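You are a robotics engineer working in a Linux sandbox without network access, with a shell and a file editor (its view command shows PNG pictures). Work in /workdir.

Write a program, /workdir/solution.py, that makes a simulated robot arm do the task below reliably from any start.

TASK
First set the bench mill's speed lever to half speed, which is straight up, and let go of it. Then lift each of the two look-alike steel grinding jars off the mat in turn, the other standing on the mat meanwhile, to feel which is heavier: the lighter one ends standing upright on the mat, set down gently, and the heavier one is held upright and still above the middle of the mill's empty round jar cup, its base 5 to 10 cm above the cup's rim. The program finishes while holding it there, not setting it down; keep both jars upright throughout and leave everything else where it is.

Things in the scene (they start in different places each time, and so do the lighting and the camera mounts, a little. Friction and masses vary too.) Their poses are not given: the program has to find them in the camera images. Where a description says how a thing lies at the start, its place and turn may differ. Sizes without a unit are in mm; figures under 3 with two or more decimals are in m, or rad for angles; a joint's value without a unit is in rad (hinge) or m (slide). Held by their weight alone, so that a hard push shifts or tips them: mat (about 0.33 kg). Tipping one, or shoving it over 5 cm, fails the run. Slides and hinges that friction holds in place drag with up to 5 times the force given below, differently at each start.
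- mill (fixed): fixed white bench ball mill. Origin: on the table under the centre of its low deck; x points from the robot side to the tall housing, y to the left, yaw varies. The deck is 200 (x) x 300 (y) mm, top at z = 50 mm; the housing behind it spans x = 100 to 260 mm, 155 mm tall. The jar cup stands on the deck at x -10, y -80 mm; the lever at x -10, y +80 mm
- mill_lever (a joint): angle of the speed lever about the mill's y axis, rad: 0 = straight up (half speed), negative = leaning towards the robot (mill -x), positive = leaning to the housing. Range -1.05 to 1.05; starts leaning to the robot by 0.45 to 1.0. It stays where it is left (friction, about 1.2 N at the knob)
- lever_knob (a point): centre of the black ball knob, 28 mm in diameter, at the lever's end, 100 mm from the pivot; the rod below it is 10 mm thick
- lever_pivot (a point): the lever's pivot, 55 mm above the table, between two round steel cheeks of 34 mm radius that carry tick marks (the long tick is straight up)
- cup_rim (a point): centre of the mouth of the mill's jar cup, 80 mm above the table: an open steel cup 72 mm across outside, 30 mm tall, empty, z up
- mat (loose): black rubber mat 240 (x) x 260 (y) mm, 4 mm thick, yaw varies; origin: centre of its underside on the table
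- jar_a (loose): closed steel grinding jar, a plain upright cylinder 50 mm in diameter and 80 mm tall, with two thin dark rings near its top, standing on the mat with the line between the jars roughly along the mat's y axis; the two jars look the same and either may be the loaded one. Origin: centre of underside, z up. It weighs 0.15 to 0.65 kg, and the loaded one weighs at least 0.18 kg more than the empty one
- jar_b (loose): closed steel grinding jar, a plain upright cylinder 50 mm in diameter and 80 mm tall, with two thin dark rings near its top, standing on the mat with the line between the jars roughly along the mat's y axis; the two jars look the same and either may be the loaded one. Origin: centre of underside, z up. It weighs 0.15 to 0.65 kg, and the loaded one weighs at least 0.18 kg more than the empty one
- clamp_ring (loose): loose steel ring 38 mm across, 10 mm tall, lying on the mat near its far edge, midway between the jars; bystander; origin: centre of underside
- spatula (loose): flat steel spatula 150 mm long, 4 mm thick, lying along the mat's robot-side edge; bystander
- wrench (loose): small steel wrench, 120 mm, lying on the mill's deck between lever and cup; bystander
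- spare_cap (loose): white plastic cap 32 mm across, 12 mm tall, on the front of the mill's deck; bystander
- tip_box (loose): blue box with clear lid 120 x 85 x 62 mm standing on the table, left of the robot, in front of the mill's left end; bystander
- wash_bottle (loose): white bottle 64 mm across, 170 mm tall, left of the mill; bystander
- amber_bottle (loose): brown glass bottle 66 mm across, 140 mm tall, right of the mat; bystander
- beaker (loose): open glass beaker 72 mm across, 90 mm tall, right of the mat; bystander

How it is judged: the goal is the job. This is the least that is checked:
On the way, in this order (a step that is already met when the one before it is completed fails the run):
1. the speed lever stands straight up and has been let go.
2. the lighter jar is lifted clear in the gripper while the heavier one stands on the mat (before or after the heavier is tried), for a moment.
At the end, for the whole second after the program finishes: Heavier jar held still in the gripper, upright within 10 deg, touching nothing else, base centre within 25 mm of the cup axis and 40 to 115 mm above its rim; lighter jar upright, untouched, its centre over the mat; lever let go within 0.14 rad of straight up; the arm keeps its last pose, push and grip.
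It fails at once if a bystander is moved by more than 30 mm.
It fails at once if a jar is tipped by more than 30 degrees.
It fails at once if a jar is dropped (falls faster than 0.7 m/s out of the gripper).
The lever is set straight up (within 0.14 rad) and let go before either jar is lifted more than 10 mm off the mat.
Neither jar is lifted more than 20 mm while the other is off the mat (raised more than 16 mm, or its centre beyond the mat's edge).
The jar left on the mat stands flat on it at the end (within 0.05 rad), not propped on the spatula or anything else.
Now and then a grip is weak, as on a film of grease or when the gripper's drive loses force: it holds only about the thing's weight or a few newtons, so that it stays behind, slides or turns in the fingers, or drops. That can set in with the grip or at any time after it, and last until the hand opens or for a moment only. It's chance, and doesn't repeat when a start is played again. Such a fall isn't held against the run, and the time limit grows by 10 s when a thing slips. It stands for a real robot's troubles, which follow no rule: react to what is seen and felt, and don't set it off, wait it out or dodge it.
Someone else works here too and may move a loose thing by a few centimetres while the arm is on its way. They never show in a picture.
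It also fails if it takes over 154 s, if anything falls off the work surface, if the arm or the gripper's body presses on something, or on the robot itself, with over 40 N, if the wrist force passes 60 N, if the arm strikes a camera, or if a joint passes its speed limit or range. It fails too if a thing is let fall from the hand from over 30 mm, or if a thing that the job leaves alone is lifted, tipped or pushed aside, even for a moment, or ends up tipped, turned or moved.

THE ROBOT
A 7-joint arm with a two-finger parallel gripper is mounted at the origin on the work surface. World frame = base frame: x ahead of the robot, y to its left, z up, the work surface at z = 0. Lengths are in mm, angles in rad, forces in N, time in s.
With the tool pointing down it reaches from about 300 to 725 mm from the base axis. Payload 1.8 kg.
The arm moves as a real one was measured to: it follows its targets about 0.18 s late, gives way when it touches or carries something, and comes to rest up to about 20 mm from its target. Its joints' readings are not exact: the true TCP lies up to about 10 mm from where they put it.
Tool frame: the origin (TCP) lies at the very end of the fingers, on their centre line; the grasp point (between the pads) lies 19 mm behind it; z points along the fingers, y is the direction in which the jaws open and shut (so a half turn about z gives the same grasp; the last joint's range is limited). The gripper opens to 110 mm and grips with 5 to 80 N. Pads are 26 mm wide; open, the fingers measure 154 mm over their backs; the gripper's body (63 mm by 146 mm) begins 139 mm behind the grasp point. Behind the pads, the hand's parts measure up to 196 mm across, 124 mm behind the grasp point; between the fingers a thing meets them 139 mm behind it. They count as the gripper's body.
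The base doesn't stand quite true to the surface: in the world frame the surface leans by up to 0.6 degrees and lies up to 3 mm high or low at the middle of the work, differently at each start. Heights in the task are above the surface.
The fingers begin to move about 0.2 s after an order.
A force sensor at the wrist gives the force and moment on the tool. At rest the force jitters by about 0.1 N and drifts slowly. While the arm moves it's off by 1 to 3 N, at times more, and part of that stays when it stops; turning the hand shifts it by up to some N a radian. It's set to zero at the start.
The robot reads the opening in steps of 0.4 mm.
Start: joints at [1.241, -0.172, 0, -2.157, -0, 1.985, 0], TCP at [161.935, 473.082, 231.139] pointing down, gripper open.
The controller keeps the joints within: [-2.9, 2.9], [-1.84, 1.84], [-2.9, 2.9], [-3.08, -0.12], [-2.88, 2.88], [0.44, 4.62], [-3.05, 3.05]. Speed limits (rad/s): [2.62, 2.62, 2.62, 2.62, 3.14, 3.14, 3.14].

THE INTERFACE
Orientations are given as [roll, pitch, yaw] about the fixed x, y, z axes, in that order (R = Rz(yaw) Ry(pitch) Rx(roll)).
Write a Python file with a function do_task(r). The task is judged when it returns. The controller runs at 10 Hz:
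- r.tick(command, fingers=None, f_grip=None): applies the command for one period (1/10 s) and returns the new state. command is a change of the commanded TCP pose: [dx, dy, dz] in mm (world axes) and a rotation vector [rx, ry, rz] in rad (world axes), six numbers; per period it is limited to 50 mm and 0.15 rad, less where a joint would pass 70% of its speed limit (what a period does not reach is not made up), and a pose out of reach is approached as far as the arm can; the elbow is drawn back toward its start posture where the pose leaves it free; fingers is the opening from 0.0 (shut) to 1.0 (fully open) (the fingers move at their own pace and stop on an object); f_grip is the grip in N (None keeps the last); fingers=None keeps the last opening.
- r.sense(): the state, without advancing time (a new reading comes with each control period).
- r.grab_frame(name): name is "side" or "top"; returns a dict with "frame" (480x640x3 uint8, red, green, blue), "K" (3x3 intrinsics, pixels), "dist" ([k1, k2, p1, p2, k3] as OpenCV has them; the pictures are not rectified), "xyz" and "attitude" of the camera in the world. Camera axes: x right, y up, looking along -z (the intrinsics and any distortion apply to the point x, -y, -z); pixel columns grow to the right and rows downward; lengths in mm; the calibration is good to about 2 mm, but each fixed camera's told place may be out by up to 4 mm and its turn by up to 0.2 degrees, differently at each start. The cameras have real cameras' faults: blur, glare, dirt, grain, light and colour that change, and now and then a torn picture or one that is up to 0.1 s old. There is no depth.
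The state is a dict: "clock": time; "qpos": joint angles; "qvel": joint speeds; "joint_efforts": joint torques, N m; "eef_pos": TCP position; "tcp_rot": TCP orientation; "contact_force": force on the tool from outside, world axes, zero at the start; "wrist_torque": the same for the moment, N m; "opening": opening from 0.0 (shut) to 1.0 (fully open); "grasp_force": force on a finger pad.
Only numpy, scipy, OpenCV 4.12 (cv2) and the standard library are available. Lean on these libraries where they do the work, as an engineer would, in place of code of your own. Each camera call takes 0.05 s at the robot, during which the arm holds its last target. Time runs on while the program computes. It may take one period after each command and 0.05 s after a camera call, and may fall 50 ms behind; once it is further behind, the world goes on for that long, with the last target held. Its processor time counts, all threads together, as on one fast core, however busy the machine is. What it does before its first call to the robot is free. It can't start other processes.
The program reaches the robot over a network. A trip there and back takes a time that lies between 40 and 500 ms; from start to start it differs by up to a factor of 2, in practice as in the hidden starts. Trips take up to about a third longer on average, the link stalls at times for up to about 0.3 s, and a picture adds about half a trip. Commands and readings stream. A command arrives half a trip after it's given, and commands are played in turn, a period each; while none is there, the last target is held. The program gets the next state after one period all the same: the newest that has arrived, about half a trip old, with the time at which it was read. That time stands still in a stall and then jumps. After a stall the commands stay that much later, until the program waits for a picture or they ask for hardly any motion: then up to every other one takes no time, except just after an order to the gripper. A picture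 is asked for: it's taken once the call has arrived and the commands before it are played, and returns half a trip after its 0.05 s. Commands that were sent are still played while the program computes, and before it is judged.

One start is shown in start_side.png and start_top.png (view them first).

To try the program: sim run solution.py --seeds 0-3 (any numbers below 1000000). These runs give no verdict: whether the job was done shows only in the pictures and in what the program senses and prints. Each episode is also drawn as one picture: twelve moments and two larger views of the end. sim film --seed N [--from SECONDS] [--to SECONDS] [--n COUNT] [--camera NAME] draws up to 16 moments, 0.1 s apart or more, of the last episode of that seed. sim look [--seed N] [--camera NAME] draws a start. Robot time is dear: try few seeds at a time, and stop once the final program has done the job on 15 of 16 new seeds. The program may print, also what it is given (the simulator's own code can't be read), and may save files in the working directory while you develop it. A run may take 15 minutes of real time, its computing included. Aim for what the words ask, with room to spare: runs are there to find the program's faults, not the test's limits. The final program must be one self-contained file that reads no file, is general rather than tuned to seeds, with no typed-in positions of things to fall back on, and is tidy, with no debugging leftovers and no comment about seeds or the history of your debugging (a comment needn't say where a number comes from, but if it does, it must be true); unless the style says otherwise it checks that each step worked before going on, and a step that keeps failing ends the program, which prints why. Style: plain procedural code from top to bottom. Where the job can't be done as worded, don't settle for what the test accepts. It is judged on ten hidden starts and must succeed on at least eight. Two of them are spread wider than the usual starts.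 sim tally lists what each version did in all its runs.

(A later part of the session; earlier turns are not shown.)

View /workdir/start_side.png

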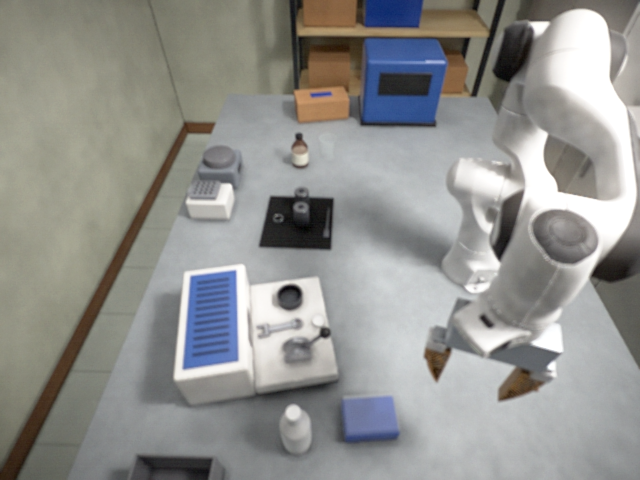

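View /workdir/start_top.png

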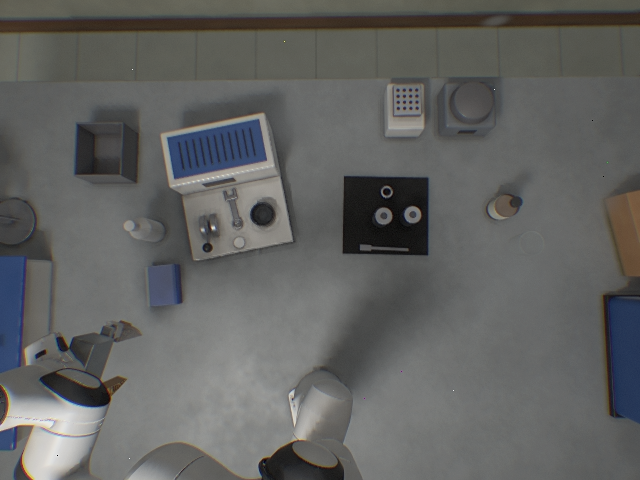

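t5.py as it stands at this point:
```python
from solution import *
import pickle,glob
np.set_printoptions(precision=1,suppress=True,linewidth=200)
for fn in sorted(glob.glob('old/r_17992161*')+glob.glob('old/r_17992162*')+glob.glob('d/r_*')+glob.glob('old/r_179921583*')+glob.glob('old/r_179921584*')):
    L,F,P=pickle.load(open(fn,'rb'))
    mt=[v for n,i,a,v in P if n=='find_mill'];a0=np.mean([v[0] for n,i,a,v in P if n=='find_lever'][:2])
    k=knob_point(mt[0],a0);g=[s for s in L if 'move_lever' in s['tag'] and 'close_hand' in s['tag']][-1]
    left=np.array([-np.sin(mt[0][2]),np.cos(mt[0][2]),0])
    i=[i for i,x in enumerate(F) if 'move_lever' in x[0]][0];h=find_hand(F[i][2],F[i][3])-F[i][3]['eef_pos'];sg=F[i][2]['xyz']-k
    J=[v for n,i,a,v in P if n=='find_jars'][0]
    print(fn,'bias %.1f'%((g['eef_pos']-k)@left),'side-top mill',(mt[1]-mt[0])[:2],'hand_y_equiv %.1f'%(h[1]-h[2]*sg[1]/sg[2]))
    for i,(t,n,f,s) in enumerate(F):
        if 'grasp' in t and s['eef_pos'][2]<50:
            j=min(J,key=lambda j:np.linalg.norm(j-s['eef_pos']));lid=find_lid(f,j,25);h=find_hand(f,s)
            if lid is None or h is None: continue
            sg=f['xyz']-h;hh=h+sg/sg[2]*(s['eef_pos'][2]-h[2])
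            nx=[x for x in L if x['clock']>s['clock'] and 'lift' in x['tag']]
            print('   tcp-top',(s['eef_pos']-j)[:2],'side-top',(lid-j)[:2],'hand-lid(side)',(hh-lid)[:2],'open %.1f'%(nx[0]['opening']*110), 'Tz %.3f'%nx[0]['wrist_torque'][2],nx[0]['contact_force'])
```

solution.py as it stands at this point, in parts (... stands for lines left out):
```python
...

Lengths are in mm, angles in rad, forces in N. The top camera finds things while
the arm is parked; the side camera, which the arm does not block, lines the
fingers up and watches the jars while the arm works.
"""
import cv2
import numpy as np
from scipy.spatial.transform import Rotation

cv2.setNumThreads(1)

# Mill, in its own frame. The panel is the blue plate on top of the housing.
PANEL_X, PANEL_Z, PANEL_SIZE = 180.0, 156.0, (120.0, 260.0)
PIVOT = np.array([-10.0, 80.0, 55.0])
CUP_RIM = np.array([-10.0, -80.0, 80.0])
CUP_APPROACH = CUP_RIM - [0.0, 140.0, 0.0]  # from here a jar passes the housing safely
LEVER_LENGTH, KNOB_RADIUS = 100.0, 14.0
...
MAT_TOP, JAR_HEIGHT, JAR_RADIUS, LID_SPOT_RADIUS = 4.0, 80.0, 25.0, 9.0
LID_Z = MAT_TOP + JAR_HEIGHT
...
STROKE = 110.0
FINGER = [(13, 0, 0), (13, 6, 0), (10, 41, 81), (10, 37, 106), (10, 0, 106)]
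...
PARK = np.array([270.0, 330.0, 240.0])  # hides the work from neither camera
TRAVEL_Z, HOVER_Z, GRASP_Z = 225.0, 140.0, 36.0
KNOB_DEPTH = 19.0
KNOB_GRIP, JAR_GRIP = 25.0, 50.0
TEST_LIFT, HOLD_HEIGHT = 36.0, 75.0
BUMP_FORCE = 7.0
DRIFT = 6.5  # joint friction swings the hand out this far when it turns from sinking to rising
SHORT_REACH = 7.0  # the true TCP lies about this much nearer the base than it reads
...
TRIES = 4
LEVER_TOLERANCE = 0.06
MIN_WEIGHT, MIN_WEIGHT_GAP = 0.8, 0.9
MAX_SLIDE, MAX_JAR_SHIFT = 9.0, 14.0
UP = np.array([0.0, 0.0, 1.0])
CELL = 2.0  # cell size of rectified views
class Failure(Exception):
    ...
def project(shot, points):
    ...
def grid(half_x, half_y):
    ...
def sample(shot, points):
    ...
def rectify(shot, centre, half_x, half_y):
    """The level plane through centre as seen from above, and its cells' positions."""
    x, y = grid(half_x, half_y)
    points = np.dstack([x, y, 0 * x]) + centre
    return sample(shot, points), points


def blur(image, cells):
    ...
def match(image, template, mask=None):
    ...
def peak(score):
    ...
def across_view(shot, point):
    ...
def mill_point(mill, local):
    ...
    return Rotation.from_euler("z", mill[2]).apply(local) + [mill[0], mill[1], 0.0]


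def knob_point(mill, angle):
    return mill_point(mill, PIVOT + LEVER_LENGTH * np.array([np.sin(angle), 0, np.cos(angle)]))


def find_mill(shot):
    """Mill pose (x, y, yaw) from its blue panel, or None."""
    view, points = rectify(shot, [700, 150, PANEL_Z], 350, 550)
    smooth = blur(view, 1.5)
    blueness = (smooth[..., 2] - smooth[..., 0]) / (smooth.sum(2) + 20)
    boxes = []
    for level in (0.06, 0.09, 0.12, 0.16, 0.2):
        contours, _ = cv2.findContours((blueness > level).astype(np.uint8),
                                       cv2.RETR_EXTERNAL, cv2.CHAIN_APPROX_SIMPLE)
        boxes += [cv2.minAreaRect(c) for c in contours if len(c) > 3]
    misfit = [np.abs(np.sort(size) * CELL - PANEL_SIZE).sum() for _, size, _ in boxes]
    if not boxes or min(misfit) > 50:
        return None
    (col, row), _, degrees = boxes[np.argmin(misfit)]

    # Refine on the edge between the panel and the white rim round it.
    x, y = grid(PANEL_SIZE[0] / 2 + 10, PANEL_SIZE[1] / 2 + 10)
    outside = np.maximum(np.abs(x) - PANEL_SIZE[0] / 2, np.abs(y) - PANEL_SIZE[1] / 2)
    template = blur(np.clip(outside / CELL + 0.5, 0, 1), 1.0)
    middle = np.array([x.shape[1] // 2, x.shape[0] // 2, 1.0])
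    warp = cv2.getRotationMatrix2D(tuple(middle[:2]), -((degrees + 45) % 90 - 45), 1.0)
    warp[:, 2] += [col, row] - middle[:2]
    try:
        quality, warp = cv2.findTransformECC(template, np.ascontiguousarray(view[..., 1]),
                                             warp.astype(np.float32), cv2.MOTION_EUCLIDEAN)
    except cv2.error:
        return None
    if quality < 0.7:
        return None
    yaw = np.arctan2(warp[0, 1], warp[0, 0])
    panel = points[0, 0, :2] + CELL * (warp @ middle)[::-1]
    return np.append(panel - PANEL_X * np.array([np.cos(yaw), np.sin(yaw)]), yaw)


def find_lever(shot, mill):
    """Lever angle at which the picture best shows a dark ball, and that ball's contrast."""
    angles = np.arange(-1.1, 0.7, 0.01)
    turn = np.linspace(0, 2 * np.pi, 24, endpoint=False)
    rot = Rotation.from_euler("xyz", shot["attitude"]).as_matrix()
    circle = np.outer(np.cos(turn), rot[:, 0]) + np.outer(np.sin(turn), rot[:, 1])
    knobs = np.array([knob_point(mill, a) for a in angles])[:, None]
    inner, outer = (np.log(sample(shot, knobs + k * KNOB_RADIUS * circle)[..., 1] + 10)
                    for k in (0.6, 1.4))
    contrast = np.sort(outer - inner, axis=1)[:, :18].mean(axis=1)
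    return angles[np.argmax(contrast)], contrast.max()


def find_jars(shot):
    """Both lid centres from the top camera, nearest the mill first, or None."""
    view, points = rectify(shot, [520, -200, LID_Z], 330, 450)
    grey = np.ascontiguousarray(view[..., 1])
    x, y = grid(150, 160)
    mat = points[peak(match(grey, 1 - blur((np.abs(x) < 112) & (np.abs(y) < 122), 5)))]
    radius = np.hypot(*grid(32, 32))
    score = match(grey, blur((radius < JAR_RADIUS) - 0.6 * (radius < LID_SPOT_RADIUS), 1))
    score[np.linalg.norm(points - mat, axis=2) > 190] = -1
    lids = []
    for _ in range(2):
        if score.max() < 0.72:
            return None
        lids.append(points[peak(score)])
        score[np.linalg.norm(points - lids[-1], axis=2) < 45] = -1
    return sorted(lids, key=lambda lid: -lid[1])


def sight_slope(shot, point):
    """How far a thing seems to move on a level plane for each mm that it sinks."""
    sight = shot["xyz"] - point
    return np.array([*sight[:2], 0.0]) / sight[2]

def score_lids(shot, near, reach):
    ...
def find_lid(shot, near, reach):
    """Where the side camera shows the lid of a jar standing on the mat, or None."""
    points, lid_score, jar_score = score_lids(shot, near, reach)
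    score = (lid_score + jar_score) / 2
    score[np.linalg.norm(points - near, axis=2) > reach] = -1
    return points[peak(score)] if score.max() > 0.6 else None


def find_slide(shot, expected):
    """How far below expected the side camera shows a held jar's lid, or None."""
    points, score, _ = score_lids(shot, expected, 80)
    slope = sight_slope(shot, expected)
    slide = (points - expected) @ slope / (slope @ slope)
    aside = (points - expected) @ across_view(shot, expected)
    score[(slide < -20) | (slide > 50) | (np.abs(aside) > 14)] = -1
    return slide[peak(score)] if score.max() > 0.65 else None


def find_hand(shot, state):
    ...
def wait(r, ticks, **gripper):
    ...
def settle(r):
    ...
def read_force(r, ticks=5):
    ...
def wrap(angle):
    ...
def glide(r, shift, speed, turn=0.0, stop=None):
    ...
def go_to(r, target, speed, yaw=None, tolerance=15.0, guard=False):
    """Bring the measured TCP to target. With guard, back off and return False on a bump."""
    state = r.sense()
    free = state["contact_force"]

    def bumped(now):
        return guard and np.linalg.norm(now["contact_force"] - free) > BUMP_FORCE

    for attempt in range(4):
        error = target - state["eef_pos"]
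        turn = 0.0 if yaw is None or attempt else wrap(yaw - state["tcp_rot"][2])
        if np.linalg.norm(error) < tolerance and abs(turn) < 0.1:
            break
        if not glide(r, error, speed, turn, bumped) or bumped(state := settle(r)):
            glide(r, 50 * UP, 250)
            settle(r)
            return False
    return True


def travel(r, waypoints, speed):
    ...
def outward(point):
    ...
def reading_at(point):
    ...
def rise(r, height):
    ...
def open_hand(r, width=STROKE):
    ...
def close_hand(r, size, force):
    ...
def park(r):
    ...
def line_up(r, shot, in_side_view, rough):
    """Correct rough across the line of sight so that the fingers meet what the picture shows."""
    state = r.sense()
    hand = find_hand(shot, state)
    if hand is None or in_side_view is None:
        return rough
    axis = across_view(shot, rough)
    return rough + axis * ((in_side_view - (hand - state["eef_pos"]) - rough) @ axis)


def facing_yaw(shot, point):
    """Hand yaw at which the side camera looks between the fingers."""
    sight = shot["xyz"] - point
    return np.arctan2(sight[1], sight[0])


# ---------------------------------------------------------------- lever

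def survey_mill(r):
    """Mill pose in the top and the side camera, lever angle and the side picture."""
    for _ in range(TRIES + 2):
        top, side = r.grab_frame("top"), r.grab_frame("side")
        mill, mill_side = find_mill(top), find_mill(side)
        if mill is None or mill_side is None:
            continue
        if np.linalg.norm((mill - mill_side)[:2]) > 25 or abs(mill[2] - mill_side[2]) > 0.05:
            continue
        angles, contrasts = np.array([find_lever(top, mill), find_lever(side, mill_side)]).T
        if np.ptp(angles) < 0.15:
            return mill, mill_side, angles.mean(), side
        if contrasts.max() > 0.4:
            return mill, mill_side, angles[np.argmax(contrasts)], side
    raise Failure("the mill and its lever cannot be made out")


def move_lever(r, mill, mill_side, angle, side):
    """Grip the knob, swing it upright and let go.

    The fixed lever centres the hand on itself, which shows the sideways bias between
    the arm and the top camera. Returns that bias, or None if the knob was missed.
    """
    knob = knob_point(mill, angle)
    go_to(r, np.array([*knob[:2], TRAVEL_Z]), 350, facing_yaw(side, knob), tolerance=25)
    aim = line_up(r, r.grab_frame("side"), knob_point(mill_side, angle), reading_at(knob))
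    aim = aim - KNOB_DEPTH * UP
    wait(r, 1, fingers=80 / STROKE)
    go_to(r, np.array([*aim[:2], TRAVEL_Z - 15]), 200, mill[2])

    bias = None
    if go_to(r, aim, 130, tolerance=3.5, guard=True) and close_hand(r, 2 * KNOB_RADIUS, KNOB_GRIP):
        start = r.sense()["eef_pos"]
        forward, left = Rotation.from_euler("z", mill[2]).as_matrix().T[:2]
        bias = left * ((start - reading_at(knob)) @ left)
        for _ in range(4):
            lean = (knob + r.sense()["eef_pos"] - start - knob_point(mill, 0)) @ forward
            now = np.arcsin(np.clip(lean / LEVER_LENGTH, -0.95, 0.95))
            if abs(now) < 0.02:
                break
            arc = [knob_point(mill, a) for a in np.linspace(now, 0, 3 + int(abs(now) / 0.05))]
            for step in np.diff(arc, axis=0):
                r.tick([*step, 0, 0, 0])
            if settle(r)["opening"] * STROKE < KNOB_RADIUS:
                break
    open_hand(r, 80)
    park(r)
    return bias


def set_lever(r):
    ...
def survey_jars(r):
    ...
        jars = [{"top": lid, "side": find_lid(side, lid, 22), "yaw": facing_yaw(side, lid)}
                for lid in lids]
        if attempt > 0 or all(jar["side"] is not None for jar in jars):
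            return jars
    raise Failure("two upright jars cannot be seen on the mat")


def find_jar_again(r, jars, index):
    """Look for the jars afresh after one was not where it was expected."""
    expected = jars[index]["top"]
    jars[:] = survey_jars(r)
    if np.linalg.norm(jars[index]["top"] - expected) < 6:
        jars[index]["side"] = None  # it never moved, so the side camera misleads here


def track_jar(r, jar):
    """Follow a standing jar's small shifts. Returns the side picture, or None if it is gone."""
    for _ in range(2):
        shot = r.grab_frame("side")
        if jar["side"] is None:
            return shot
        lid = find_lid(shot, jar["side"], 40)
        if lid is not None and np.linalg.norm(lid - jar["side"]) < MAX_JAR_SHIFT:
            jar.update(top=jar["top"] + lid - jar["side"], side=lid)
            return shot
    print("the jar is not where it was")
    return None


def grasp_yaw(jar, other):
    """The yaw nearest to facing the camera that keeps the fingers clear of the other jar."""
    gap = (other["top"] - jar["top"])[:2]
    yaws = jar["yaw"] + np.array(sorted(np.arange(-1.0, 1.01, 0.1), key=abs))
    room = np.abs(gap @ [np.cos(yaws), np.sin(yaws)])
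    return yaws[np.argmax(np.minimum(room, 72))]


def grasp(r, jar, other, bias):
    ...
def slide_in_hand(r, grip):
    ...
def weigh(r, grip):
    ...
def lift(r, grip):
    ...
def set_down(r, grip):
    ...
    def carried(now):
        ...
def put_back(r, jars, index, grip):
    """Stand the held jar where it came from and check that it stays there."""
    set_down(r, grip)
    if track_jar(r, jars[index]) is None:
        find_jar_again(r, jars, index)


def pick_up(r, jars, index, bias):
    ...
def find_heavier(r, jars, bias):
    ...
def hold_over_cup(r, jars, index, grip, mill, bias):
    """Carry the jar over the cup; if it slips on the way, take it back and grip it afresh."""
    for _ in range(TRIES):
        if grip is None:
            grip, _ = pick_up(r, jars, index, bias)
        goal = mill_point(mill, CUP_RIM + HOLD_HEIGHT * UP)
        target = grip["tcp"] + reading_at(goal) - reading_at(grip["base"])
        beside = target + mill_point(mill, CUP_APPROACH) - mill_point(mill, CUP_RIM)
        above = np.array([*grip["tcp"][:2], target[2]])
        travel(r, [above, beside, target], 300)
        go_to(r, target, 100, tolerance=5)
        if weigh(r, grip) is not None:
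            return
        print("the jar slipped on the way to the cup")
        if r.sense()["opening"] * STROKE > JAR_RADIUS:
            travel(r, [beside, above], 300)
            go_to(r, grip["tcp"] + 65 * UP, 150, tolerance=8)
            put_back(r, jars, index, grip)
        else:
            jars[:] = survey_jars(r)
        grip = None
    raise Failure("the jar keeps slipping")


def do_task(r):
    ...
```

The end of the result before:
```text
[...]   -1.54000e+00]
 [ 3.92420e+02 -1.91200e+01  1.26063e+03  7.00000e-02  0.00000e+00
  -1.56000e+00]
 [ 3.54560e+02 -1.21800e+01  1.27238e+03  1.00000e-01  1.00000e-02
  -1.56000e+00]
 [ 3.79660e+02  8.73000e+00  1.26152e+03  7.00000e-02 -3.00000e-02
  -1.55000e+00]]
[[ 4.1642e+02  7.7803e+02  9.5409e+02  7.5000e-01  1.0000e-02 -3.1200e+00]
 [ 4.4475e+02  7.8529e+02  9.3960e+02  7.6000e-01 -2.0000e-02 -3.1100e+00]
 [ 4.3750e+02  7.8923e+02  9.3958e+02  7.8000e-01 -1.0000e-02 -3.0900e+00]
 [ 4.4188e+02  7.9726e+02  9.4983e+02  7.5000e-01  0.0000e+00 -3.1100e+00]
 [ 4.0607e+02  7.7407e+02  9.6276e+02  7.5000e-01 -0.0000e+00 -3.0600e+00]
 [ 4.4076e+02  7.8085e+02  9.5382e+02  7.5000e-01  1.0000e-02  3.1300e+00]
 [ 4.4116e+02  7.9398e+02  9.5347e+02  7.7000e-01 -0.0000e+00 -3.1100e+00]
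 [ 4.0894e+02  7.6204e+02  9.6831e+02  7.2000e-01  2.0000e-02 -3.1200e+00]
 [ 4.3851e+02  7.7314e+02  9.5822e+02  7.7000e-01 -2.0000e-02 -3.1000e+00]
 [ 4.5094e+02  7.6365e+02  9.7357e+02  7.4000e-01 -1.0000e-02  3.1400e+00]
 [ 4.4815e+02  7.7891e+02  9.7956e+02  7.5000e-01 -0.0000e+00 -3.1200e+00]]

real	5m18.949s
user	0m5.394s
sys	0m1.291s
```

```bash
cd /workdir; cp solution.py sol_old.py; python3 - <<'E'
s=open('solution.py').read()
def sub(a,b,new):
    global s
    i=s.index(a);j=s.index(b,i) if b else len(s);s=s[:i]+new+s[j:]
def rep(a,b):
    global s
    assert s.count(a)==1,a
    s=s.replace(a,b)
sub('def find_mill','def find_lever','''def even_contrast(image):
    """Fine detail scaled to the same strength everywhere, which glare hardly changes."""
    detail = blur(image, 0.8) - blur(image, 5)
    return detail / np.sqrt(blur(detail ** 2, 8) + 9)


def panel_template(yaw):
    """The slotted panel in its white rim, turned by yaw, and the mask of its cells."""
    x, y = grid(150, 170)
    along, across = np.abs([x * np.cos(yaw) + y * np.sin(yaw), y * np.cos(yaw) - x * np.sin(yaw)])
    outside = np.maximum(along - PANEL_SIZE[0] / 2, across - PANEL_SIZE[1] / 2)
    off_slot = np.abs((across + SLOT_PITCH / 2) % SLOT_PITCH - SLOT_PITCH / 2)
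    slots = np.clip(1.5 - off_slot / CELL, 0, 1) * (along < SLOTS[0] / 2) * (across < SLOTS[1] / 2)
    shade = blur(100 * np.clip(outside / CELL + 0.5, 0, 1) - 50 * slots, 1.0)
    return even_contrast(shade) * (outside < 10)


def find_mill(shot):
    """Mill pose (x, y, yaw) from the panel on its housing, or None."""
    view, points = rectify(shot, [720, 180, PANEL_Z], 400, 540)
    image = even_contrast(view[..., :2].mean(axis=2))
    yaws = np.arange(-0.7, 0.71, 0.05)
    small = cv2.pyrDown(image)
    scores = np.array([match(small, cv2.pyrDown(panel_template(yaw))) for yaw in yaws])
    best, row, col = peak(scores)

    half = np.array(PANEL_SIZE) / 2 + 10
    template = panel_template(0.0)
    rows, cols = grid(*half)[0].shape
    template = cv2.getRectSubPix(template.astype(np.float32), (cols, rows),
                                 (template.shape[1] // 2, template.shape[0] // 2))
    middle = np.array([cols // 2, rows // 2, 1.0])
    warp = cv2.getRotationMatrix2D(tuple(middle[:2]), np.degrees(yaws[best]), 1.0)
    warp[:, 2] += [2 * col, 2 * row] - middle[:2]
    try:
        quality, warp = cv2.findTransformECC(template, image, warp.astype(np.float32),
                                             cv2.MOTION_EUCLIDEAN)
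    except cv2.error:
        return None
    if quality < 0.6:
        return None
    yaw = np.arctan2(warp[0, 1], warp[0, 0])
    panel = points[0, 0, :2] + CELL * (warp @ middle)[::-1]
    return np.append(panel - PANEL_X * np.array([np.cos(yaw), np.sin(yaw)]), yaw)


''')
rep("turned by yaw, and the mask of its cells.","turned by yaw.")
rep("return even_contrast(shade) * (outside < 10)","return even_contrast(shade) * (outside < 10)")
rep("    template = panel_template(0.0)\n    rows, cols = grid(*half)[0].shape\n    template = cv2.getRectSubPix(template.astype(np.float32), (cols, rows),\n                                 (template.shape[1] // 2, template.shape[0] // 2))\n    middle = np.array([cols // 2, rows // 2, 1.0])\n",
"    middle = np.array([template.shape[1] // 2, template.shape[0] // 2, 1.0])\n")
rep("    half = np.array(PANEL_SIZE) / 2 + 10\n","    template = panel_template(0.0, PANEL_SIZE[0] / 2 + 10, PANEL_SIZE[1] / 2 + 10)\n")
rep("def panel_template(yaw):","def panel_template(yaw, half_x, half_y):")
rep("x, y = grid(150, 170)","x, y = grid(half_x, half_y)")
rep("panel_template(yaw))) for","panel_template(yaw, 128, 152))) for")
rep("PIVOT = ","SLOTS, SLOT_PITCH = (84.0, 210.0), 20.0  # extent and spacing of the panel's vent slots\nPIVOT = ")
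open('solution.py','w').write(s)
E
cat > t7.py <<'E'
import solution as S,sol_old as O,inspect,pickle,glob,cv2,time,numpy as np
np.set_printoptions(precision=2,suppress=True,linewidth=220)
exec(inspect.getsource(S.find_mill).replace("    if quality <","    global Q;Q=(scores.max(),quality)\n    if quality <"),S.__dict__)
for fn in sorted(glob.glob('bad/r_*')+glob.glob('d/r_*')+glob.glob('old/r_17992161*')+glob.glob('old/r_17992162*')+glob.glob('old/e1*')+glob.glob('d/e1*')):
    F=pickle.load(open(fn,'rb'))[1];o=[]
    for f in(F[0][2],F[1][2]):
        t=time.process_time();m=S.find_mill(f);t=time.process_time()-t;m0=O.find_mill(f);o+=[np.array(S.Q),m if m0 is None or m is None else (m-m0)*[1,1,100],np.array(S.find_lever(f,m)) if m is not None else None]
    print(*o,'%.2f'%t)
E
python3 t7.py
cat > t8.py <<'E'
import solution as S,inspect,pickle,glob,cv2,numpy as np
np.set_printoptions(precision=2,suppress=True,linewidth=220)
exec(inspect.getsource(S.find_mill).replace("    if quality <","    global Q;Q=(scores.max(),quality)\n    if quality <"),S.__dict__)
exec(inspect.getsource(S.find_jars).replace("    lids = []","    lids = [];global JS;JS=[];sc=score.copy()\n    for _ in range(3):JS.append(sc.max());sc[np.linalg.norm(points-points[peak(sc)],axis=2)<45]=-1"),S.__dict__)
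F=pickle.load(open('bad/r_1799216994808.pkl','rb'))[1]
T=dict(F[0][2],xyz=np.array([362,-15,1258.]),attitude=np.array([.085,0,-1.571]));D=dict(F[1][2],xyz=np.array([430,780,955.]),attitude=np.array([.75,0,-3.11]))
for s in range(200,270):
    t=dict(T,frame=cv2.imread(f'looks/top_{s}.png')[...,::-1].copy());d=dict(D,frame=cv2.imread(f'looks/side_{s}.png')[...,::-1].copy());o=[]
    for f in(t,d):
        S.Q=None;m=S.find_mill(f);o+=[np.array(S.Q),None if m is None else m.round(1),None if m is None else np.array(S.find_lever(f,m))]
    J=S.find_jars(t);print(s,*o,np.array(S.JS),None if J is None else np.array(J)[:,:2].ravel().astype(int))
E
python3 t8.py
```

```text
[0.59 0.89] [640.78 185.11   0.  ] [-0.5   0.49] [0.56 0.71] [-0.1   0.57 -0.12] [-0.5   0.37] 0.50
[0.72 0.96] [-0.16  0.69  0.06] [-0.77  0.57] [0.7  0.92] [-0.61 -1.31  0.07] [-0.74  0.97] 0.54
[0.7  0.97] [ 0.47  0.26 -0.04] [-0.52  0.75] [0.66 0.89] [ 0.14 -1.37  0.02] [-0.5   0.87] 0.49
[0.66 0.96] [ 0.36 -0.06  0.04] [-0.85  1.05] [0.6  0.88] [-0.68 -2.51 -0.17] [-0.83  0.48] 0.46
[0.74 0.97] [0.82 0.54 0.26] [-0.9   1.24] [0.69 0.89] [ 0.19 -1.14  0.3 ] [-0.87  0.97] 0.49
[0.73 0.95] [-0.02  0.38 -0.03] [-0.91  0.89] [0.69 0.93] [-0.6  -1.77 -0.25] [-0.92  0.94] 0.48
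[0.71 0.95] [ 0.18  0.87 -0.1 ] [-0.63  1.27] [0.64 0.85] [-0.27 -2.78  0.06] [-0.6   1.09] 0.49
[0.71 0.97] [0.5  0.23 0.02] [-0.72  1.09] [0.59 0.72] [-1.07 -3.59  0.05] [-0.71  0.94] 0.47
[0.7  0.95] [0.34 0.16 0.14] [-0.49  0.95] [0.64 0.9 ] [-0.3  -0.54 -0.11] [-0.5   0.85] 0.49
[0.72 0.95] [ 0.64  0.21 -0.15] [-0.73  1.16] [0.67 0.89] [-0.29 -1.1  -0.14] [-0.7  1.1] 0.44
[0.75 0.96] [ 1.92 -0.15  0.17] [-0.64  1.06] [0.65 0.85] [ 0.02 -0.96 -0.16] [-0.62  0.68] 0.44
[0.73 0.97] [ 0.52  0.   -0.19] [-0.78  1.1 ] [0.62 0.89] [-0.82 -2.83 -0.25] [-0.74  1.14] 0.50
[0.7  0.94] [ 0.83  1.15 -0.14] [-0.53  1.13] [0.68 0.91] [-0.03 -1.07  0.1 ] [-0.52  1.1 ] 0.50
[0.68 0.96] [ 0.36  0.01 -0.11] [-0.77  1.14] [0.67 0.91] [ 0.02 -1.49  0.05] [-0.75  0.88] 0.42
[0.73 0.97] [ 0.36  0.43 -0.03] [-0.73  1.15] [0.68 0.9 ] [-1.14 -0.84 -0.  ] [-0.69  0.63] 0.47
[0.72 0.94] [ 0.67  0.66 -0.03] [-0.46  0.93] [0.68 0.87] [ 0.07 -1.51 -0.06] [-0.43  0.82] 0.48
200 [0.73 0.96] [652.6 181.   -0.1] [-0.72  1.12] [0.58 0.82] [653.7 149.2  -0.2] [-0.8   1.18] [0.96 0.95 0.49] [ 610  -66  584 -218]
201 [0.73 0.97] [528.1 184.7   0. ] [-0.53  1.04] [0.68 0.9 ] [545.2 180.1   0.1] [-0.56  1.12] [0.97 0.92 0.54] [ 408  -96  378 -236]
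202 [0.69 0.95] [480.6 104.7   0.1] [-0.93  0.98] [0.66 0.88] [476.  103.3   0.1] [-0.89  0.44] [0.95 0.95 0.54] [ 474 -162  452 -252]
203 [0.67 0.91] [679.3 114.3  -0.1] [-0.54  0.94] [0.56 0.73] [658.1 127.7  -0.1] [-0.41  0.59] [0.97 0.91 0.53] [ 394 -242  434 -370]
204 [0.67 0.94] [522.3 244.2  -0.1] [-0.81  0.9 ] [0.65 0.83] [533.8 235.2  -0.2] [-0.75  1.1 ] [0.96 0.96 0.54] [ 528 -320  510 -398]
205 [0.73 0.94] [673.9  76.3  -0.1] [-0.79  0.99] [0.64 0.85] [681.5 101.6  -0.1] [-0.78  0.69] [0.95 0.93 0.57] [ 504 -288  452 -372]
206 [0.69 0.94] [592.1 182.1  -0. ] [-0.46  0.81] [0.62 0.82] [605.2 222.6  -0.1] [-0.44  0.56] [0.96 0.93 0.51] [ 496 -272  562 -324]
207 [0.67 0.92] [504.9 203.2   0. ] [-0.8   1.04] [0.61 0.82] [497.  192.8   0. ] [-0.71  0.16] [0.97 0.95 0.5 ] [ 484 -244  426 -364]
208 [0.52 0.74] [612.7 286.8  -0. ] [-0.77  1.13] [0.67 0.92] [581.1 260.8  -0. ] [-0.63  1.04] [0.97 0.96 0.49] [ 560  -70  584 -186]
209 [0.65 0.93] [607.8 156.   -0.2] [-0.95  1.06] [0.6 0.8] [604.4 165.2  -0.2] [-0.91  0.73] [0.95 0.95 0.53] [ 582 -316  582 -402]
210 [0.67 0.91] [549.6 321.8   0.1] [-0.89  1.03] [0.68 0.89] [561.9 335.3   0. ] [-0.82  0.77] [0.96 0.95 0.6 ] [ 600 -136  602 -240]
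211 [0.64 0.91] [568.1 116.1   0. ] [-0.79  0.8 ] [0.67 0.91] [527.9 122.7   0. ] [-0.74  0.77] [0.92 0.81 0.46] [ 566 -218  556 -352]
212 [0.67 0.95] [614.2  96.5   0.1] [-0.59  0.84] [0.67 0.89] [590.7 133.6   0.1] [-0.54  0.76] [0.95 0.7  0.51] None
213 [0.7  0.94] [627.4 246.9  -0.1] [-0.96  0.78] [0.69 0.93] [641.2 225.1  -0.1] [-0.99  0.99] [0.96 0.95 0.5 ] [ 536 -222  514 -296]
214 [0.73 0.93] [446.8 240.1   0.1] [-0.52  0.97] [0.68 0.88] [438.8 277.5   0.1] [-0.48  1.12] [0.96 0.96 0.5 ] [ 558 -116  576 -214]
215 [0.7 0.9] [545.4 134.1   0.1] [-0.43  1.08] [0.49 0.66] [560.  161.    0.1] [-0.42  0.57] [0.96 0.96 0.51] [ 454 -208  424 -306]
216 [0.68 0.92] [686.7 154.8   0. ] [-0.67  1.16] [0.61 0.79] [653.3 188.4   0.1] [-0.57  0.89] [0.95 0.95 0.52] [ 576 -152  556 -242]
217 [0.69 0.96] [511.3  81.6   0.1] [-0.75  1.12] [0.51 0.69] [508.8 104.    0.1] [-0.67  0.06] [0.98 0.97 0.6 ] [ 522 -212  516 -330]
218 [0.73 0.96] [596.7 282.4   0.1] [-0.81  0.43] [0.54 0.71] [576.9 289.3   0.1] [-0.68  0.83] [0.95 0.93 0.48] [ 454 -126  376 -264]
219 [0.71 0.97] [489.8 168.3   0.2] [-0.94  0.96] [0.62 0.79] [492.2 212.2   0.2] [-0.85  0.95] [0.97 0.97 0.53] [ 566 -182  504 -290]
220 [0.72 0.91] [579.  198.5   0.2] [-0.89  0.85] [0.67 0.9 ] [556.  221.    0.1] [-0.91  0.97] [0.96 0.95 0.49] [ 434 -170  438 -290]
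221 [0.73 0.95] [621.9 231.6   0.1] [-0.44  1.06] [0.67 0.87] [628.5 236.1   0.1] [-0.4   0.99] [0.96 0.9  0.43] [ 560 -192  504 -348]
222 [0.69 0.96] [488.  297.7   0.1] [-0.89  0.78] [0.74 0.94] [506.5 323.6   0.2] [-0.96  0.76] [0.96 0.77 0.48] [ 398 -388  386 -516]
223 [0.7 0.9] [649.1 214.4  -0.1] [-0.65  1.28] [0.61 0.79] [631.7 230.7  -0.1] [-0.61  0.83] [0.94 0.92 0.47] [ 486 -246  496 -396]
224 [0.75 0.97] [474.4 262.1  -0.2] [-0.79  1.02] [0.75 0.94] [462.4 257.5  -0.2] [-0.78  0.88] [0.96 0.96 0.54] [ 422 -306  502 -330]
225 [0.61 0.86] [521.9 196.8  -0.1] [-0.89  0.94] [0.57 0.74] [512.4 211.7  -0.1] [-0.77  0.67] [0.94 0.93 0.51] [ 454 -192  440 -310]
226 [0.65 0.93] [600.  298.2   0.2] [-0.69  1.  ] [0.58 0.79] [598.4 342.3   0.2] [-0.63  0.94] [0.97 0.96 0.58] [ 564 -198  506 -284]
227 [0.69 0.94] [568.9 105.1  -0. ] [-0.48  0.88] [0.64 0.89] [538.5 111.9  -0.1] [-0.43  0.92] [0.97 0.89 0.61] [ 494 -184  640 -330]
228 [0.53 0.73] [568.9 151.8  -0.1] [-0.57  0.61] [0.59 0.83] [532.  193.7  -0.1] [-0.4  1. ] [0.97 0.97 0.52] [ 514 -220  546 -348]
229 [0.71 0.96] [650.9  98.6  -0. ] [-0.6   0.97] [0.71 0.91] [649.8 109.7  -0.1] [-0.64  1.  ] [0.94 0.93 0.57] [ 642 -194  632 -286]
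230 [0.78 0.96] [431.4 228.7   0.2] [-0.43  0.87] [0.73 0.9 ] [431.9 234.8   0.3] [-0.45  0.89] [0.95 0.94 0.51] [ 538 -282  576 -382]
231 [0.67 0.96] [640.3  78.   -0. ] [-0.75  0.97] [0.61 0.79] [616.6 107.9  -0.1] [-0.68  1.04] [0.96 0.94 0.46] [ 426 -202  432 -308]
232 [0.68 0.94] [574.1 277.1  -0.1] [-0.69  1.08] [0.72 0.9 ] [556.  286.5  -0.1] [-0.65  1.  ] [0.96 0.96 0.46] [ 502 -236  600 -268]
233 [0.67 0.96] [483.3 242.7  -0. ] [-0.66  1.18] [0.68 0.92] [460.9 236.8  -0.1] [-0.64  1.09] [0.96 0.93 0.62] [ 448 -116  464 -270]
234 [0.66 0.94] [547.   91.5  -0.1] [-0.54  1.1 ] [0.66 0.86] [536.4 124.8  -0.1] [-0.48  0.83] [0.98 0.97 0.49] [ 516 -224  536 -322]
235 [0.62 0.92] [592.6 201.9  -0.2] [-0.86  0.97] [0.67 0.91] [606.  235.7  -0.1] [-0.9   0.97] [0.8  0.76 0.59] [ 616 -140  584 -296]
236 [0.75 0.95] [565.  110.5   0.1] [-0.84  1.08] [0.68 0.91] [545.9  88.3   0.1] [-0.88  0.71] [0.97 0.96 0.59] [ 528 -224  522 -332]
237 [0.63 0.89] [628.5  41.1   0.1] [-0.76  1.16] [0.53 0.81] [621.8  73.6   0.1] [-0.73  0.72] [0.97 0.96 0.57] [ 496 -278  518 -364]
238 [0.62 0.88] [573.4 180.8   0. ] [-0.89  0.7 ] [0.55 0.74] [558.7 211.7   0. ] [-0.76  0.75] [0.95 0.94 0.6 ] [ 616 -112  554 -242]
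239 [0.73 0.94] [544.2  17.2  -0. ] [-0.58  0.62] [0.66 0.9 ] [529.   12.9  -0. ] [-0.51  0.78] [0.93 0.93 0.56] [ 536 -366  450 -382]
240 [0.71 0.96] [653.3 120.9  -0. ] [-0.49  1.07] [0.69 0.9 ] [681.3 124.2   0. ] [-0.5  0.8] [0.96 0.95 0.49] [ 448 -234  412 -340]
241 [0.64 0.88] [572.8 259.2  -0. ] [-0.68  0.43] [0.66 0.88] [562.5 238.7  -0. ] [-0.58  1.06] [0.92 0.9  0.39] [ 584 -222  540 -324]
242 [0.56 0.87] [576.3 264.   -0.2] [-0.47  1.23] [0.67 0.86] [552.2 297.   -0.2] [-0.44  0.92] [0.96 0.75 0.55] [ 626 -206  624 -372]
243 [0.77 0.95] [598.5 321.7   0.1] [-0.72  1.12] [0.65 0.92] [575.3 308.7   0.1] [-0.72  1.3 ] [0.97 0.91 0.55] [ 524 -154  508 -298]
244 [0.63 0.92] [578.1  61.8   0.1] [-0.82  1.31] [0.63 0.83] [567.3  79.3   0.1] [-0.76  0.94] [0.94 0.94 0.49] [ 528 -348  472 -472]
245 [0.68 0.93] [609.7 271.1  -0.2] [-0.78  1.09] [0.43 0.68] [598.6 282.2  -0.2] [-0.72  1.08] [0.95 0.88 0.61] [ 506  -92  512 -250]
246 [0.66 0.92] [540.1 165.8   0.1] [-0.64  0.91] [0.5  0.66] [518.  206.4   0.1] [-0.56  0.5 ] [0.94 0.93 0.48] [ 444 -246  532 -302]
247 [0.72 0.96] [482.1 263.2   0. ] [-0.5  1.1] [0.63 0.85] [473.8 261.    0. ] [-0.47  1.  ] [0.95 0.9  0.49] [ 506 -120  588 -250]
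248 [0.65 0.92] [507.3 151.4   0.1] [-0.6   0.66] [0.67 0.87] [486.2 174.9   0.1] [-0.49  0.97] [0.96 0.94 0.53] [ 496  -98  478 -270]
249 [0.74 0.95] [507.  230.7  -0.2] [-0.95  0.84] [0.63 0.84] [516.2 269.5  -0.2] [-0.87  1.02] [0.97 0.96 0.56] [ 454 -208  444 -312]
250 [0.62 0.81] [593.9 310.2  -0.1] [-0.63  1.24] [0.72 0.92] [552.  298.1  -0.1] [-0.57  1.46] [0.98 0.76 0.51] [ 444 -246  438 -346]
251 [0.66 0.88] [503.1 310.2  -0.1] [-0.67  1.02] [0.63 0.86] [502.  325.7  -0.1] [-0.73  1.24] [0.95 0.94 0.49] [ 550 -126  500 -186]
252 [0.68 0.93] [703.5  94.5   0. ] [-0.5   1.05] [0.63 0.81] [687.1 107.8   0. ] [-0.37  0.69] [0.95 0.95 0.44] [ 546 -160  496 -254]
253 [0.67 0.83] [515.3 286.1   0.1] [-0.75  1.14] [0.7 0.9] [512.5 298.6   0. ] [-0.73  0.67] [0.97 0.87 0.6 ] [ 514 -284  564 -412]
254 [0.65 0.92] [508.7  39.3  -0.1] [-0.92  0.77] [0.57 0.8 ] [480.   44.7  -0.1] [-0.94  0.45] [0.96 0.89 0.52] [ 518 -366  524 -458]
255 [0.7  0.95] [692.5  39.3   0. ] [-0.75  1.04] [0.7  0.88] [658.4  66.6   0. ] [-0.74  0.75] [0.97 0.96 0.54] [ 460 -268  430 -410]
256 [0.71 0.92] [628.6 151.8   0. ] [-0.89  1.  ] [0.66 0.91] [607.3 164.   -0. ] [-0.85  0.66] [0.97 0.97 0.53] [ 412 -300  404 -386]
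257 [0.74 0.95] [525.6 241.9   0.2] [-0.87  1.03] [0.7 0.9] [539.3 233.6   0.2] [-0.88  0.74] [0.96 0.95 0.57] [ 556 -178  566 -268]
258 [0.73 0.95] [453.9 180.9  -0.2] [-0.58  0.83] [0.61 0.8 ] [435.6 210.6  -0.1] [-0.52  1.1 ] [0.96 0.95 0.59] [ 426 -222  488 -356]
259 [0.73 0.93] [625.2  87.7   0.1] [-0.81  1.12] [0.56 0.76] [613.2  90.7   0.1] [-0.72  0.81] [0.97 0.96 0.51] [ 516 -284  536 -368]
260 [0.73 0.96] [524.7 250.6  -0.1] [-0.63  1.32] [0.6  0.78] [522.4 260.8  -0.2] [-0.54  0.59] [0.98 0.96 0.51] [ 434 -312  404 -434]
261 [0.71 0.96] [593.7 253.   -0.2] [-0.55  1.08] [0.65 0.83] [586.4 283.4  -0.2] [-0.46  1.21] [0.98 0.97 0.55] [ 544 -212  610 -318]
262 [0.7  0.95] [512.2 160.7   0.1] [-0.84  0.8 ] [0.65 0.87] [507.9 203.3   0.1] [-0.75  1.05] [0.96 0.95 0.58] [ 658 -134  624 -278]
263 [0.71 0.93] [583.8 233.4   0.1] [-0.82  1.09] [0.66 0.85] [581.8 233.3   0.1] [-0.72  1.04] [0.97 0.96 0.54] [ 606 -132  528 -248]
264 [0.74 0.94] [489.9 222.9  -0.2] [-0.49  1.02] [0.55 0.76] [485.1 250.3  -0.2] [-0.38  0.79] [0.97 0.96 0.63] [ 554 -282  588 -356]
265 [0.68 0.9 ] [528.3 160.1   0.1] [-0.55  1.14] [0.65 0.86] [529.6 169.1   0. ] [-0.57  1.11] [0.96 0.91 0.61] [ 652 -202  574 -348]
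266 [0.72 0.95] [450.  117.   -0.1] [-0.5   0.95] [0.66 0.89] [434.8 125.5  -0.1] [-0.52  0.9 ] [0.95 0.54 0.5 ] None
267 [0.54 0.85] [567.1 278.3  -0.2] [-0.45  0.54] [0.56 0.74] [546.1 286.6  -0.2] [-0.36  0.77] [0.95 0.91 0.52] [ 456 -194  444 -292]
268 [0.69 0.94] [625.6 144.3   0. ] [-0.81  0.4 ] [0.54 0.71] [600.2 178.    0. ] [-0.74  0.95] [0.95 0.93 0.49] [ 494 -158  508 -256]
269 [0.69 0.93] [583.5 221.2   0.2] [-0.81  1.07] [0.58 0.79] [606.4 236.8   0.2] [-0.79  0.53] [0.98 0.98 0.52] [ 550 -246  544 -358]
```

```bash
cd /workdir; python3 - <<'E'
import cv2,numpy as np
o=[]
for s in(212,266,222,235,242,250,211,239):
    im=cv2.resize(cv2.imread(f'looks/top_{s}.png')[140:300,330:520],None,fx=2.5,fy=2.5,interpolation=cv2.INTER_CUBIC);cv2.putText(im,str(s),(3,15),0,.6,(0,255,255));o.append(im)
p=[]
for s in(207,217,203,246):
    im=cv2.resize(cv2.imread(f'looks/side_{s}.png')[230:390,180:370],None,fx=2.5,fy=2.5,interpolation=cv2.INTER_CUBIC);cv2.putText(im,str(s),(3,15),0,.6,(0,255,255));p.append(im)
cv2.imwrite('m.png',np.vstack([np.hstack(o[:4]),np.hstack(o[4:]),np.hstack(p)]))
E
```

View /workdir/m.png

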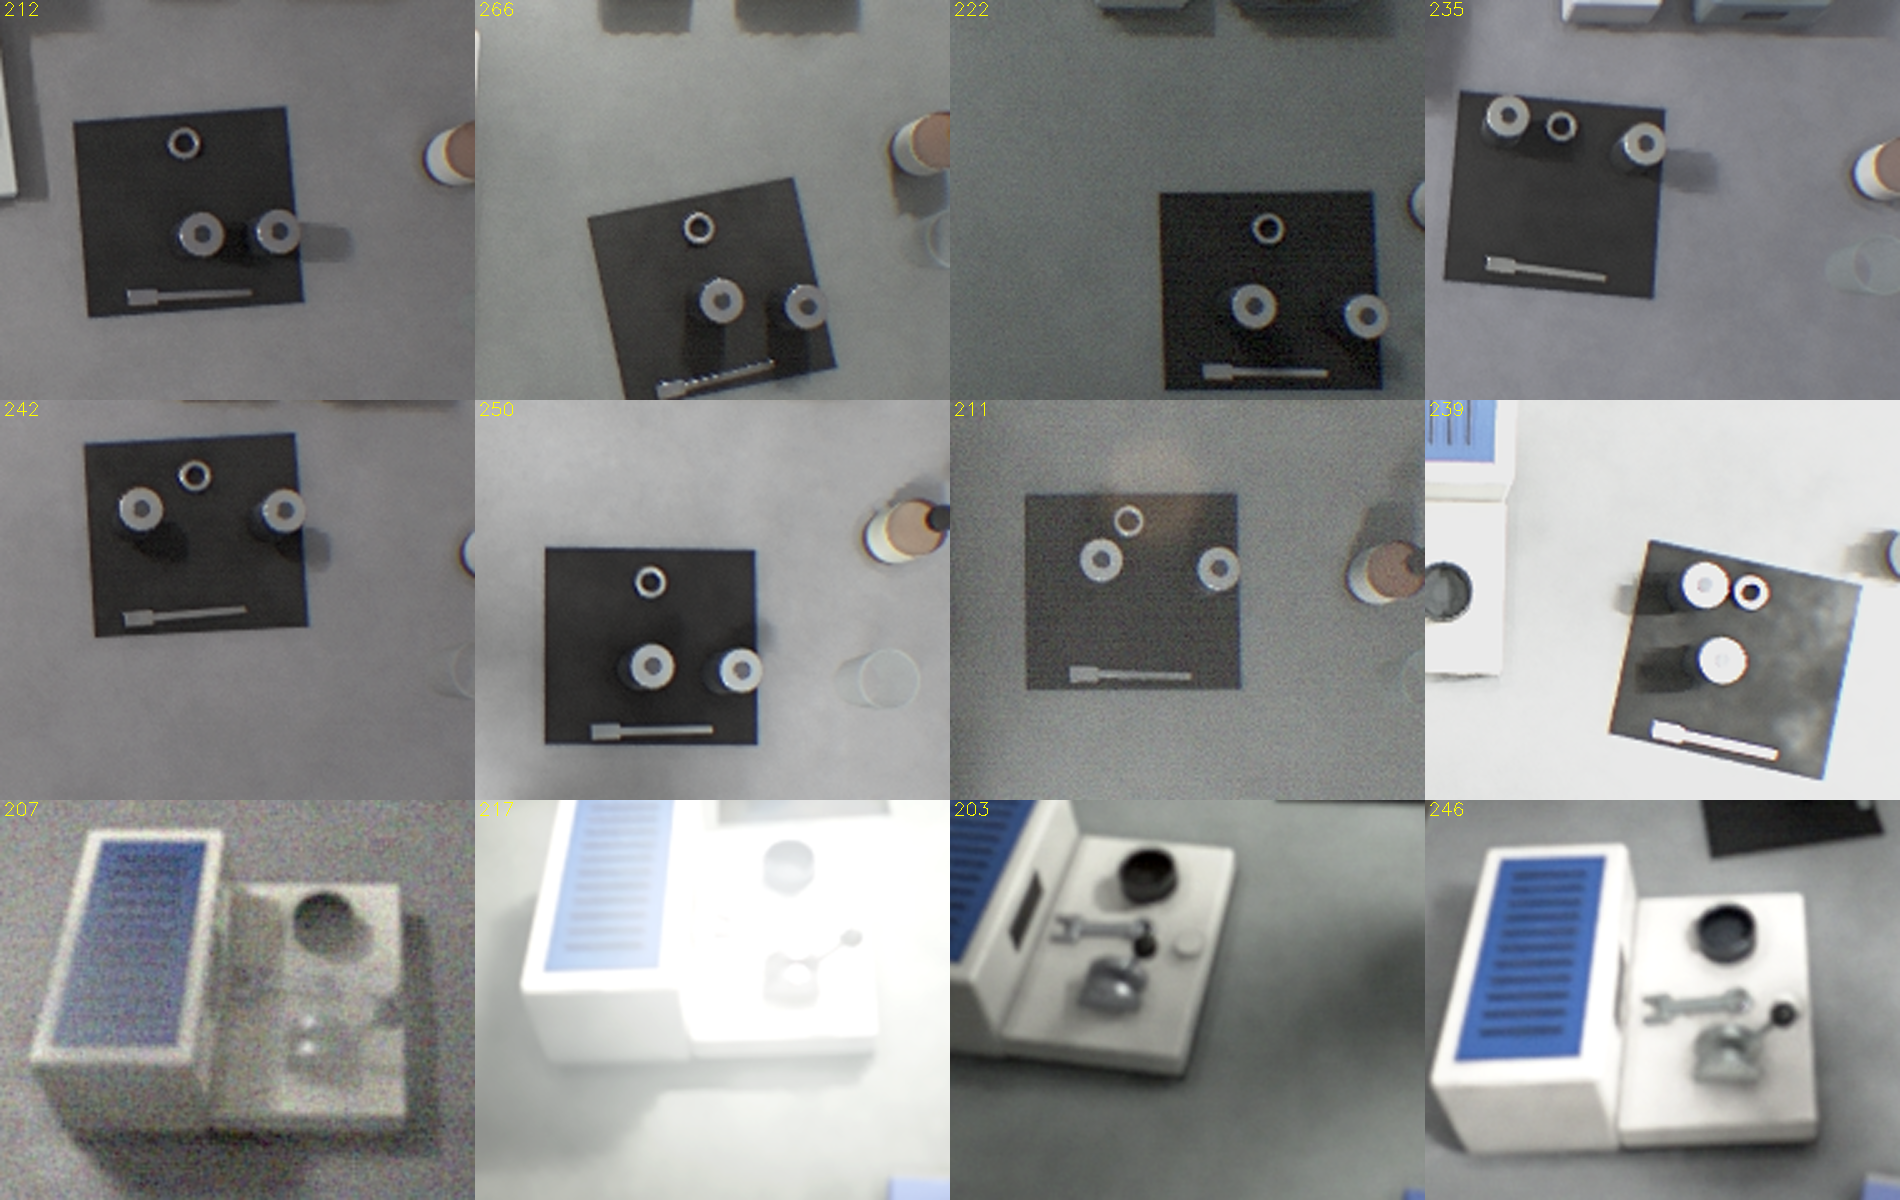

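```bash
cd /workdir; python3 - <<'E'
s=open('solution.py').read()
def sub(a,b,new):
    global s
    i=s.index(a);j=s.index(b,i) if b else len(s);s=s[:i]+new+s[j:]
def rep(a,b):
    global s
    assert s.count(a)==1,a
    s=s.replace(a,b)
sub('def find_jars','    lids = []','''def find_jars(shot):
    """Both lid centres from the top camera, the left one first, or None."""
    view, points = rectify(shot, [520, -220, LID_Z], 360, 480)
    x, y = grid(150, 160)
    darkness = 1 - blur((np.abs(x) < 112) & (np.abs(y) < 122), 5)
    mat = points[peak(match(view[..., 1].copy(), darkness))]

    # A lid may show against the mat's edge, so only half its surround need be dark.
    view, points = rectify(shot, mat, 230, 230)
    grey = blur(view[..., 1], 0.5)
    x, y = grid(32, 32)
    radius = np.hypot(x, y)
    lid = blur((radius < JAR_RADIUS) - 0.6 * (radius < LID_SPOT_RADIUS), 1)
    halves = [x * np.cos(a) + y * np.sin(a) > 0 for a in np.arange(8) * np.pi / 4]
    score = np.max([match(grey, lid, (radius < JAR_RADIUS - 3) | (half & (radius < 32)))
                    for half in halves], axis=0)
    score[np.linalg.norm(points - mat, axis=2) > 190] = -1
''')
rep("if score.max() < 0.72:","if score.max() < 0.8:")
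rep("quality < 0.6","quality < 0.55")
rep("score.max() > 0.65","score.max() > 0.6")
sub('def survey_mill','def move_lever','''def survey_mill(r):
    """Mill pose in the top and the side camera, lever angle and the side picture.

    The cameras must agree; one that keeps failing to find the mill is done without.
    """
    for attempt in range(TRIES):
        shots = [r.grab_frame("top"), r.grab_frame("side")]
        found = [(shot, mill) for shot in shots if (mill := find_mill(shot)) is not None]
        if len(found) < (2 if attempt < 2 else 1):
            continue
        mill, mill_side = found[0][1], found[-1][1]
        if np.linalg.norm((mill - mill_side)[:2]) > 25 or abs(mill[2] - mill_side[2]) > 0.05:
            continue
        angles, contrasts = np.array([find_lever(*view) for view in found]).T
        agreeing = np.abs(angles - angles[np.argmax(contrasts)]) < 0.15
        if contrasts.max() > (0.03 if agreeing.sum() == 2 else 0.3):
            weights = contrasts.clip(0) * agreeing
            return mill, mill_side, np.average(angles, weights=weights), shots[1]
    raise Failure("the mill and its lever cannot be made out")


''')
sub('def find_jar_again','def track_jar','''def find_jars_again(r, jars, index):
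    """Look for the jars afresh after one of them was not where it was expected."""
    fresh = survey_jars(r)
    moves = np.array([[np.linalg.norm(new["top"] - old["top"]) for new in fresh] for old in jars])
    for i, j in zip(*linear_sum_assignment(moves ** 2)):
        if moves[i, j] < 6 and (i == index or jars[i]["side"] is None):
            fresh[j]["side"] = None  # it never moved, so the side camera misleads here
        jars[i] = fresh[j]


''')
s=s.replace("find_jar_again(","find_jars_again(")
rep("            jars[:] = survey_jars(r)\n        grip = None","            find_jars_again(r, jars, index)\n        grip = None")
rep("from scipy.spatial","from scipy.optimize import linear_sum_assignment\nfrom scipy.spatial")
rep("np.minimum(room, 72)","np.minimum(room, FINGER_ROOM)")
rep("\n# Motion.","FINGER_ROOM = 63.0  # wanted between the fingers' plane and the other jar's axis\n\n# Motion.")
rep('''    state = r.sense()
    return {"tare": tare, "tcp": state["eef_pos"], "width": state["opening"] * STROKE,
            "lid": jar["side"], "base": jar["top"] - JAR_HEIGHT * UP}
''','''
    # Later slides are judged by eye only if the lid shows properly between the fingers now.
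    slide = None if jar["side"] is None else find_slide(r.grab_frame("side"), jar["side"])
    lid = jar["side"] - slide * UP if slide is not None and abs(slide) < MAX_SLIDE else None
    state = r.sense()
    return {"tare": tare, "tcp": state["eef_pos"], "width": state["opening"] * STROKE,
            "lid": lid, "base": jar["top"] - JAR_HEIGHT * UP}
''')
rep('''    yaws = np.arange(-0.7, 0.71, 0.05)
    small = cv2.pyrDown(image)
    scores = np.array([match(small, cv2.pyrDown(panel_template(yaw, 128, 152))) for yaw in yaws])
    best, row, col = peak(scores)
''','''    small = cv2.pyrDown(image)
    best, row, col = peak(np.array([match(small, template) for template in COARSE_PANELS]))
''')
rep("np.degrees(yaws[best])","np.degrees(MILL_YAWS[best])")
rep('''def find_mill(shot):''','''MILL_YAWS = np.linspace(-0.7, 0.7, 29)
COARSE_PANELS = [cv2.pyrDown(panel_template(yaw, 128, 152)) for yaw in MILL_YAWS]


def find_mill(shot):''')
open('solution.py','w').write(s)
E
cat > t9.py <<'E'
import solution as S,sol_old as O,inspect,pickle,glob,cv2,time,numpy as np
np.set_printoptions(precision=2,suppress=True,linewidth=220)
exec(inspect.getsource(S.find_jars).replace("    lids = []","    lids = [];global JS;JS=[];sc=score.copy()\n    for _ in range(3):JS.append(sc.max());sc[np.linalg.norm(points-points[peak(sc)],axis=2)<45]=-1"),S.__dict__)
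F=pickle.load(open('bad/r_1799216994808.pkl','rb'))[1]
T=dict(F[0][2],xyz=np.array([362,-15,1258.]),attitude=np.array([.085,0,-1.571]));A=[]
for s in range(200,270):
    t=dict(T,frame=cv2.imread(f'looks/top_{s}.png')[...,::-1].copy());t0=time.process_time();J=S.find_jars(t);t1=time.process_time();m=S.find_mill(t);t2=time.process_time();J0=O.find_jars(t);A.append(S.JS)
    d=None if J is None or J0 is None else np.abs(np.array(J)-J0).max()
    if d is None or d>2 or S.JS[1]<.9 or S.JS[2]>.74 or m is None:print(s,np.array(S.JS),d,J and np.array(J)[:,:2].ravel())
print(np.min(A,0),np.max(A,0),t1-t0,t2-t1)
E
python3 t9.py
```

```text
212 [0.98 0.91 0.73] None [ 480. -274.  482. -362.]
235 [0.97 0.93 0.75] 2.0 [ 618. -140.  584. -296.]
250 [0.99 0.98 0.76] 2.0 [ 444. -246.  438. -348.]
266 [0.98 0.95 0.71] None [ 404. -324.  398. -420.]
[0.94 0.91 0.57] [0.99 0.99 0.76] 0.37856676300000913 0.3160884830000015
```

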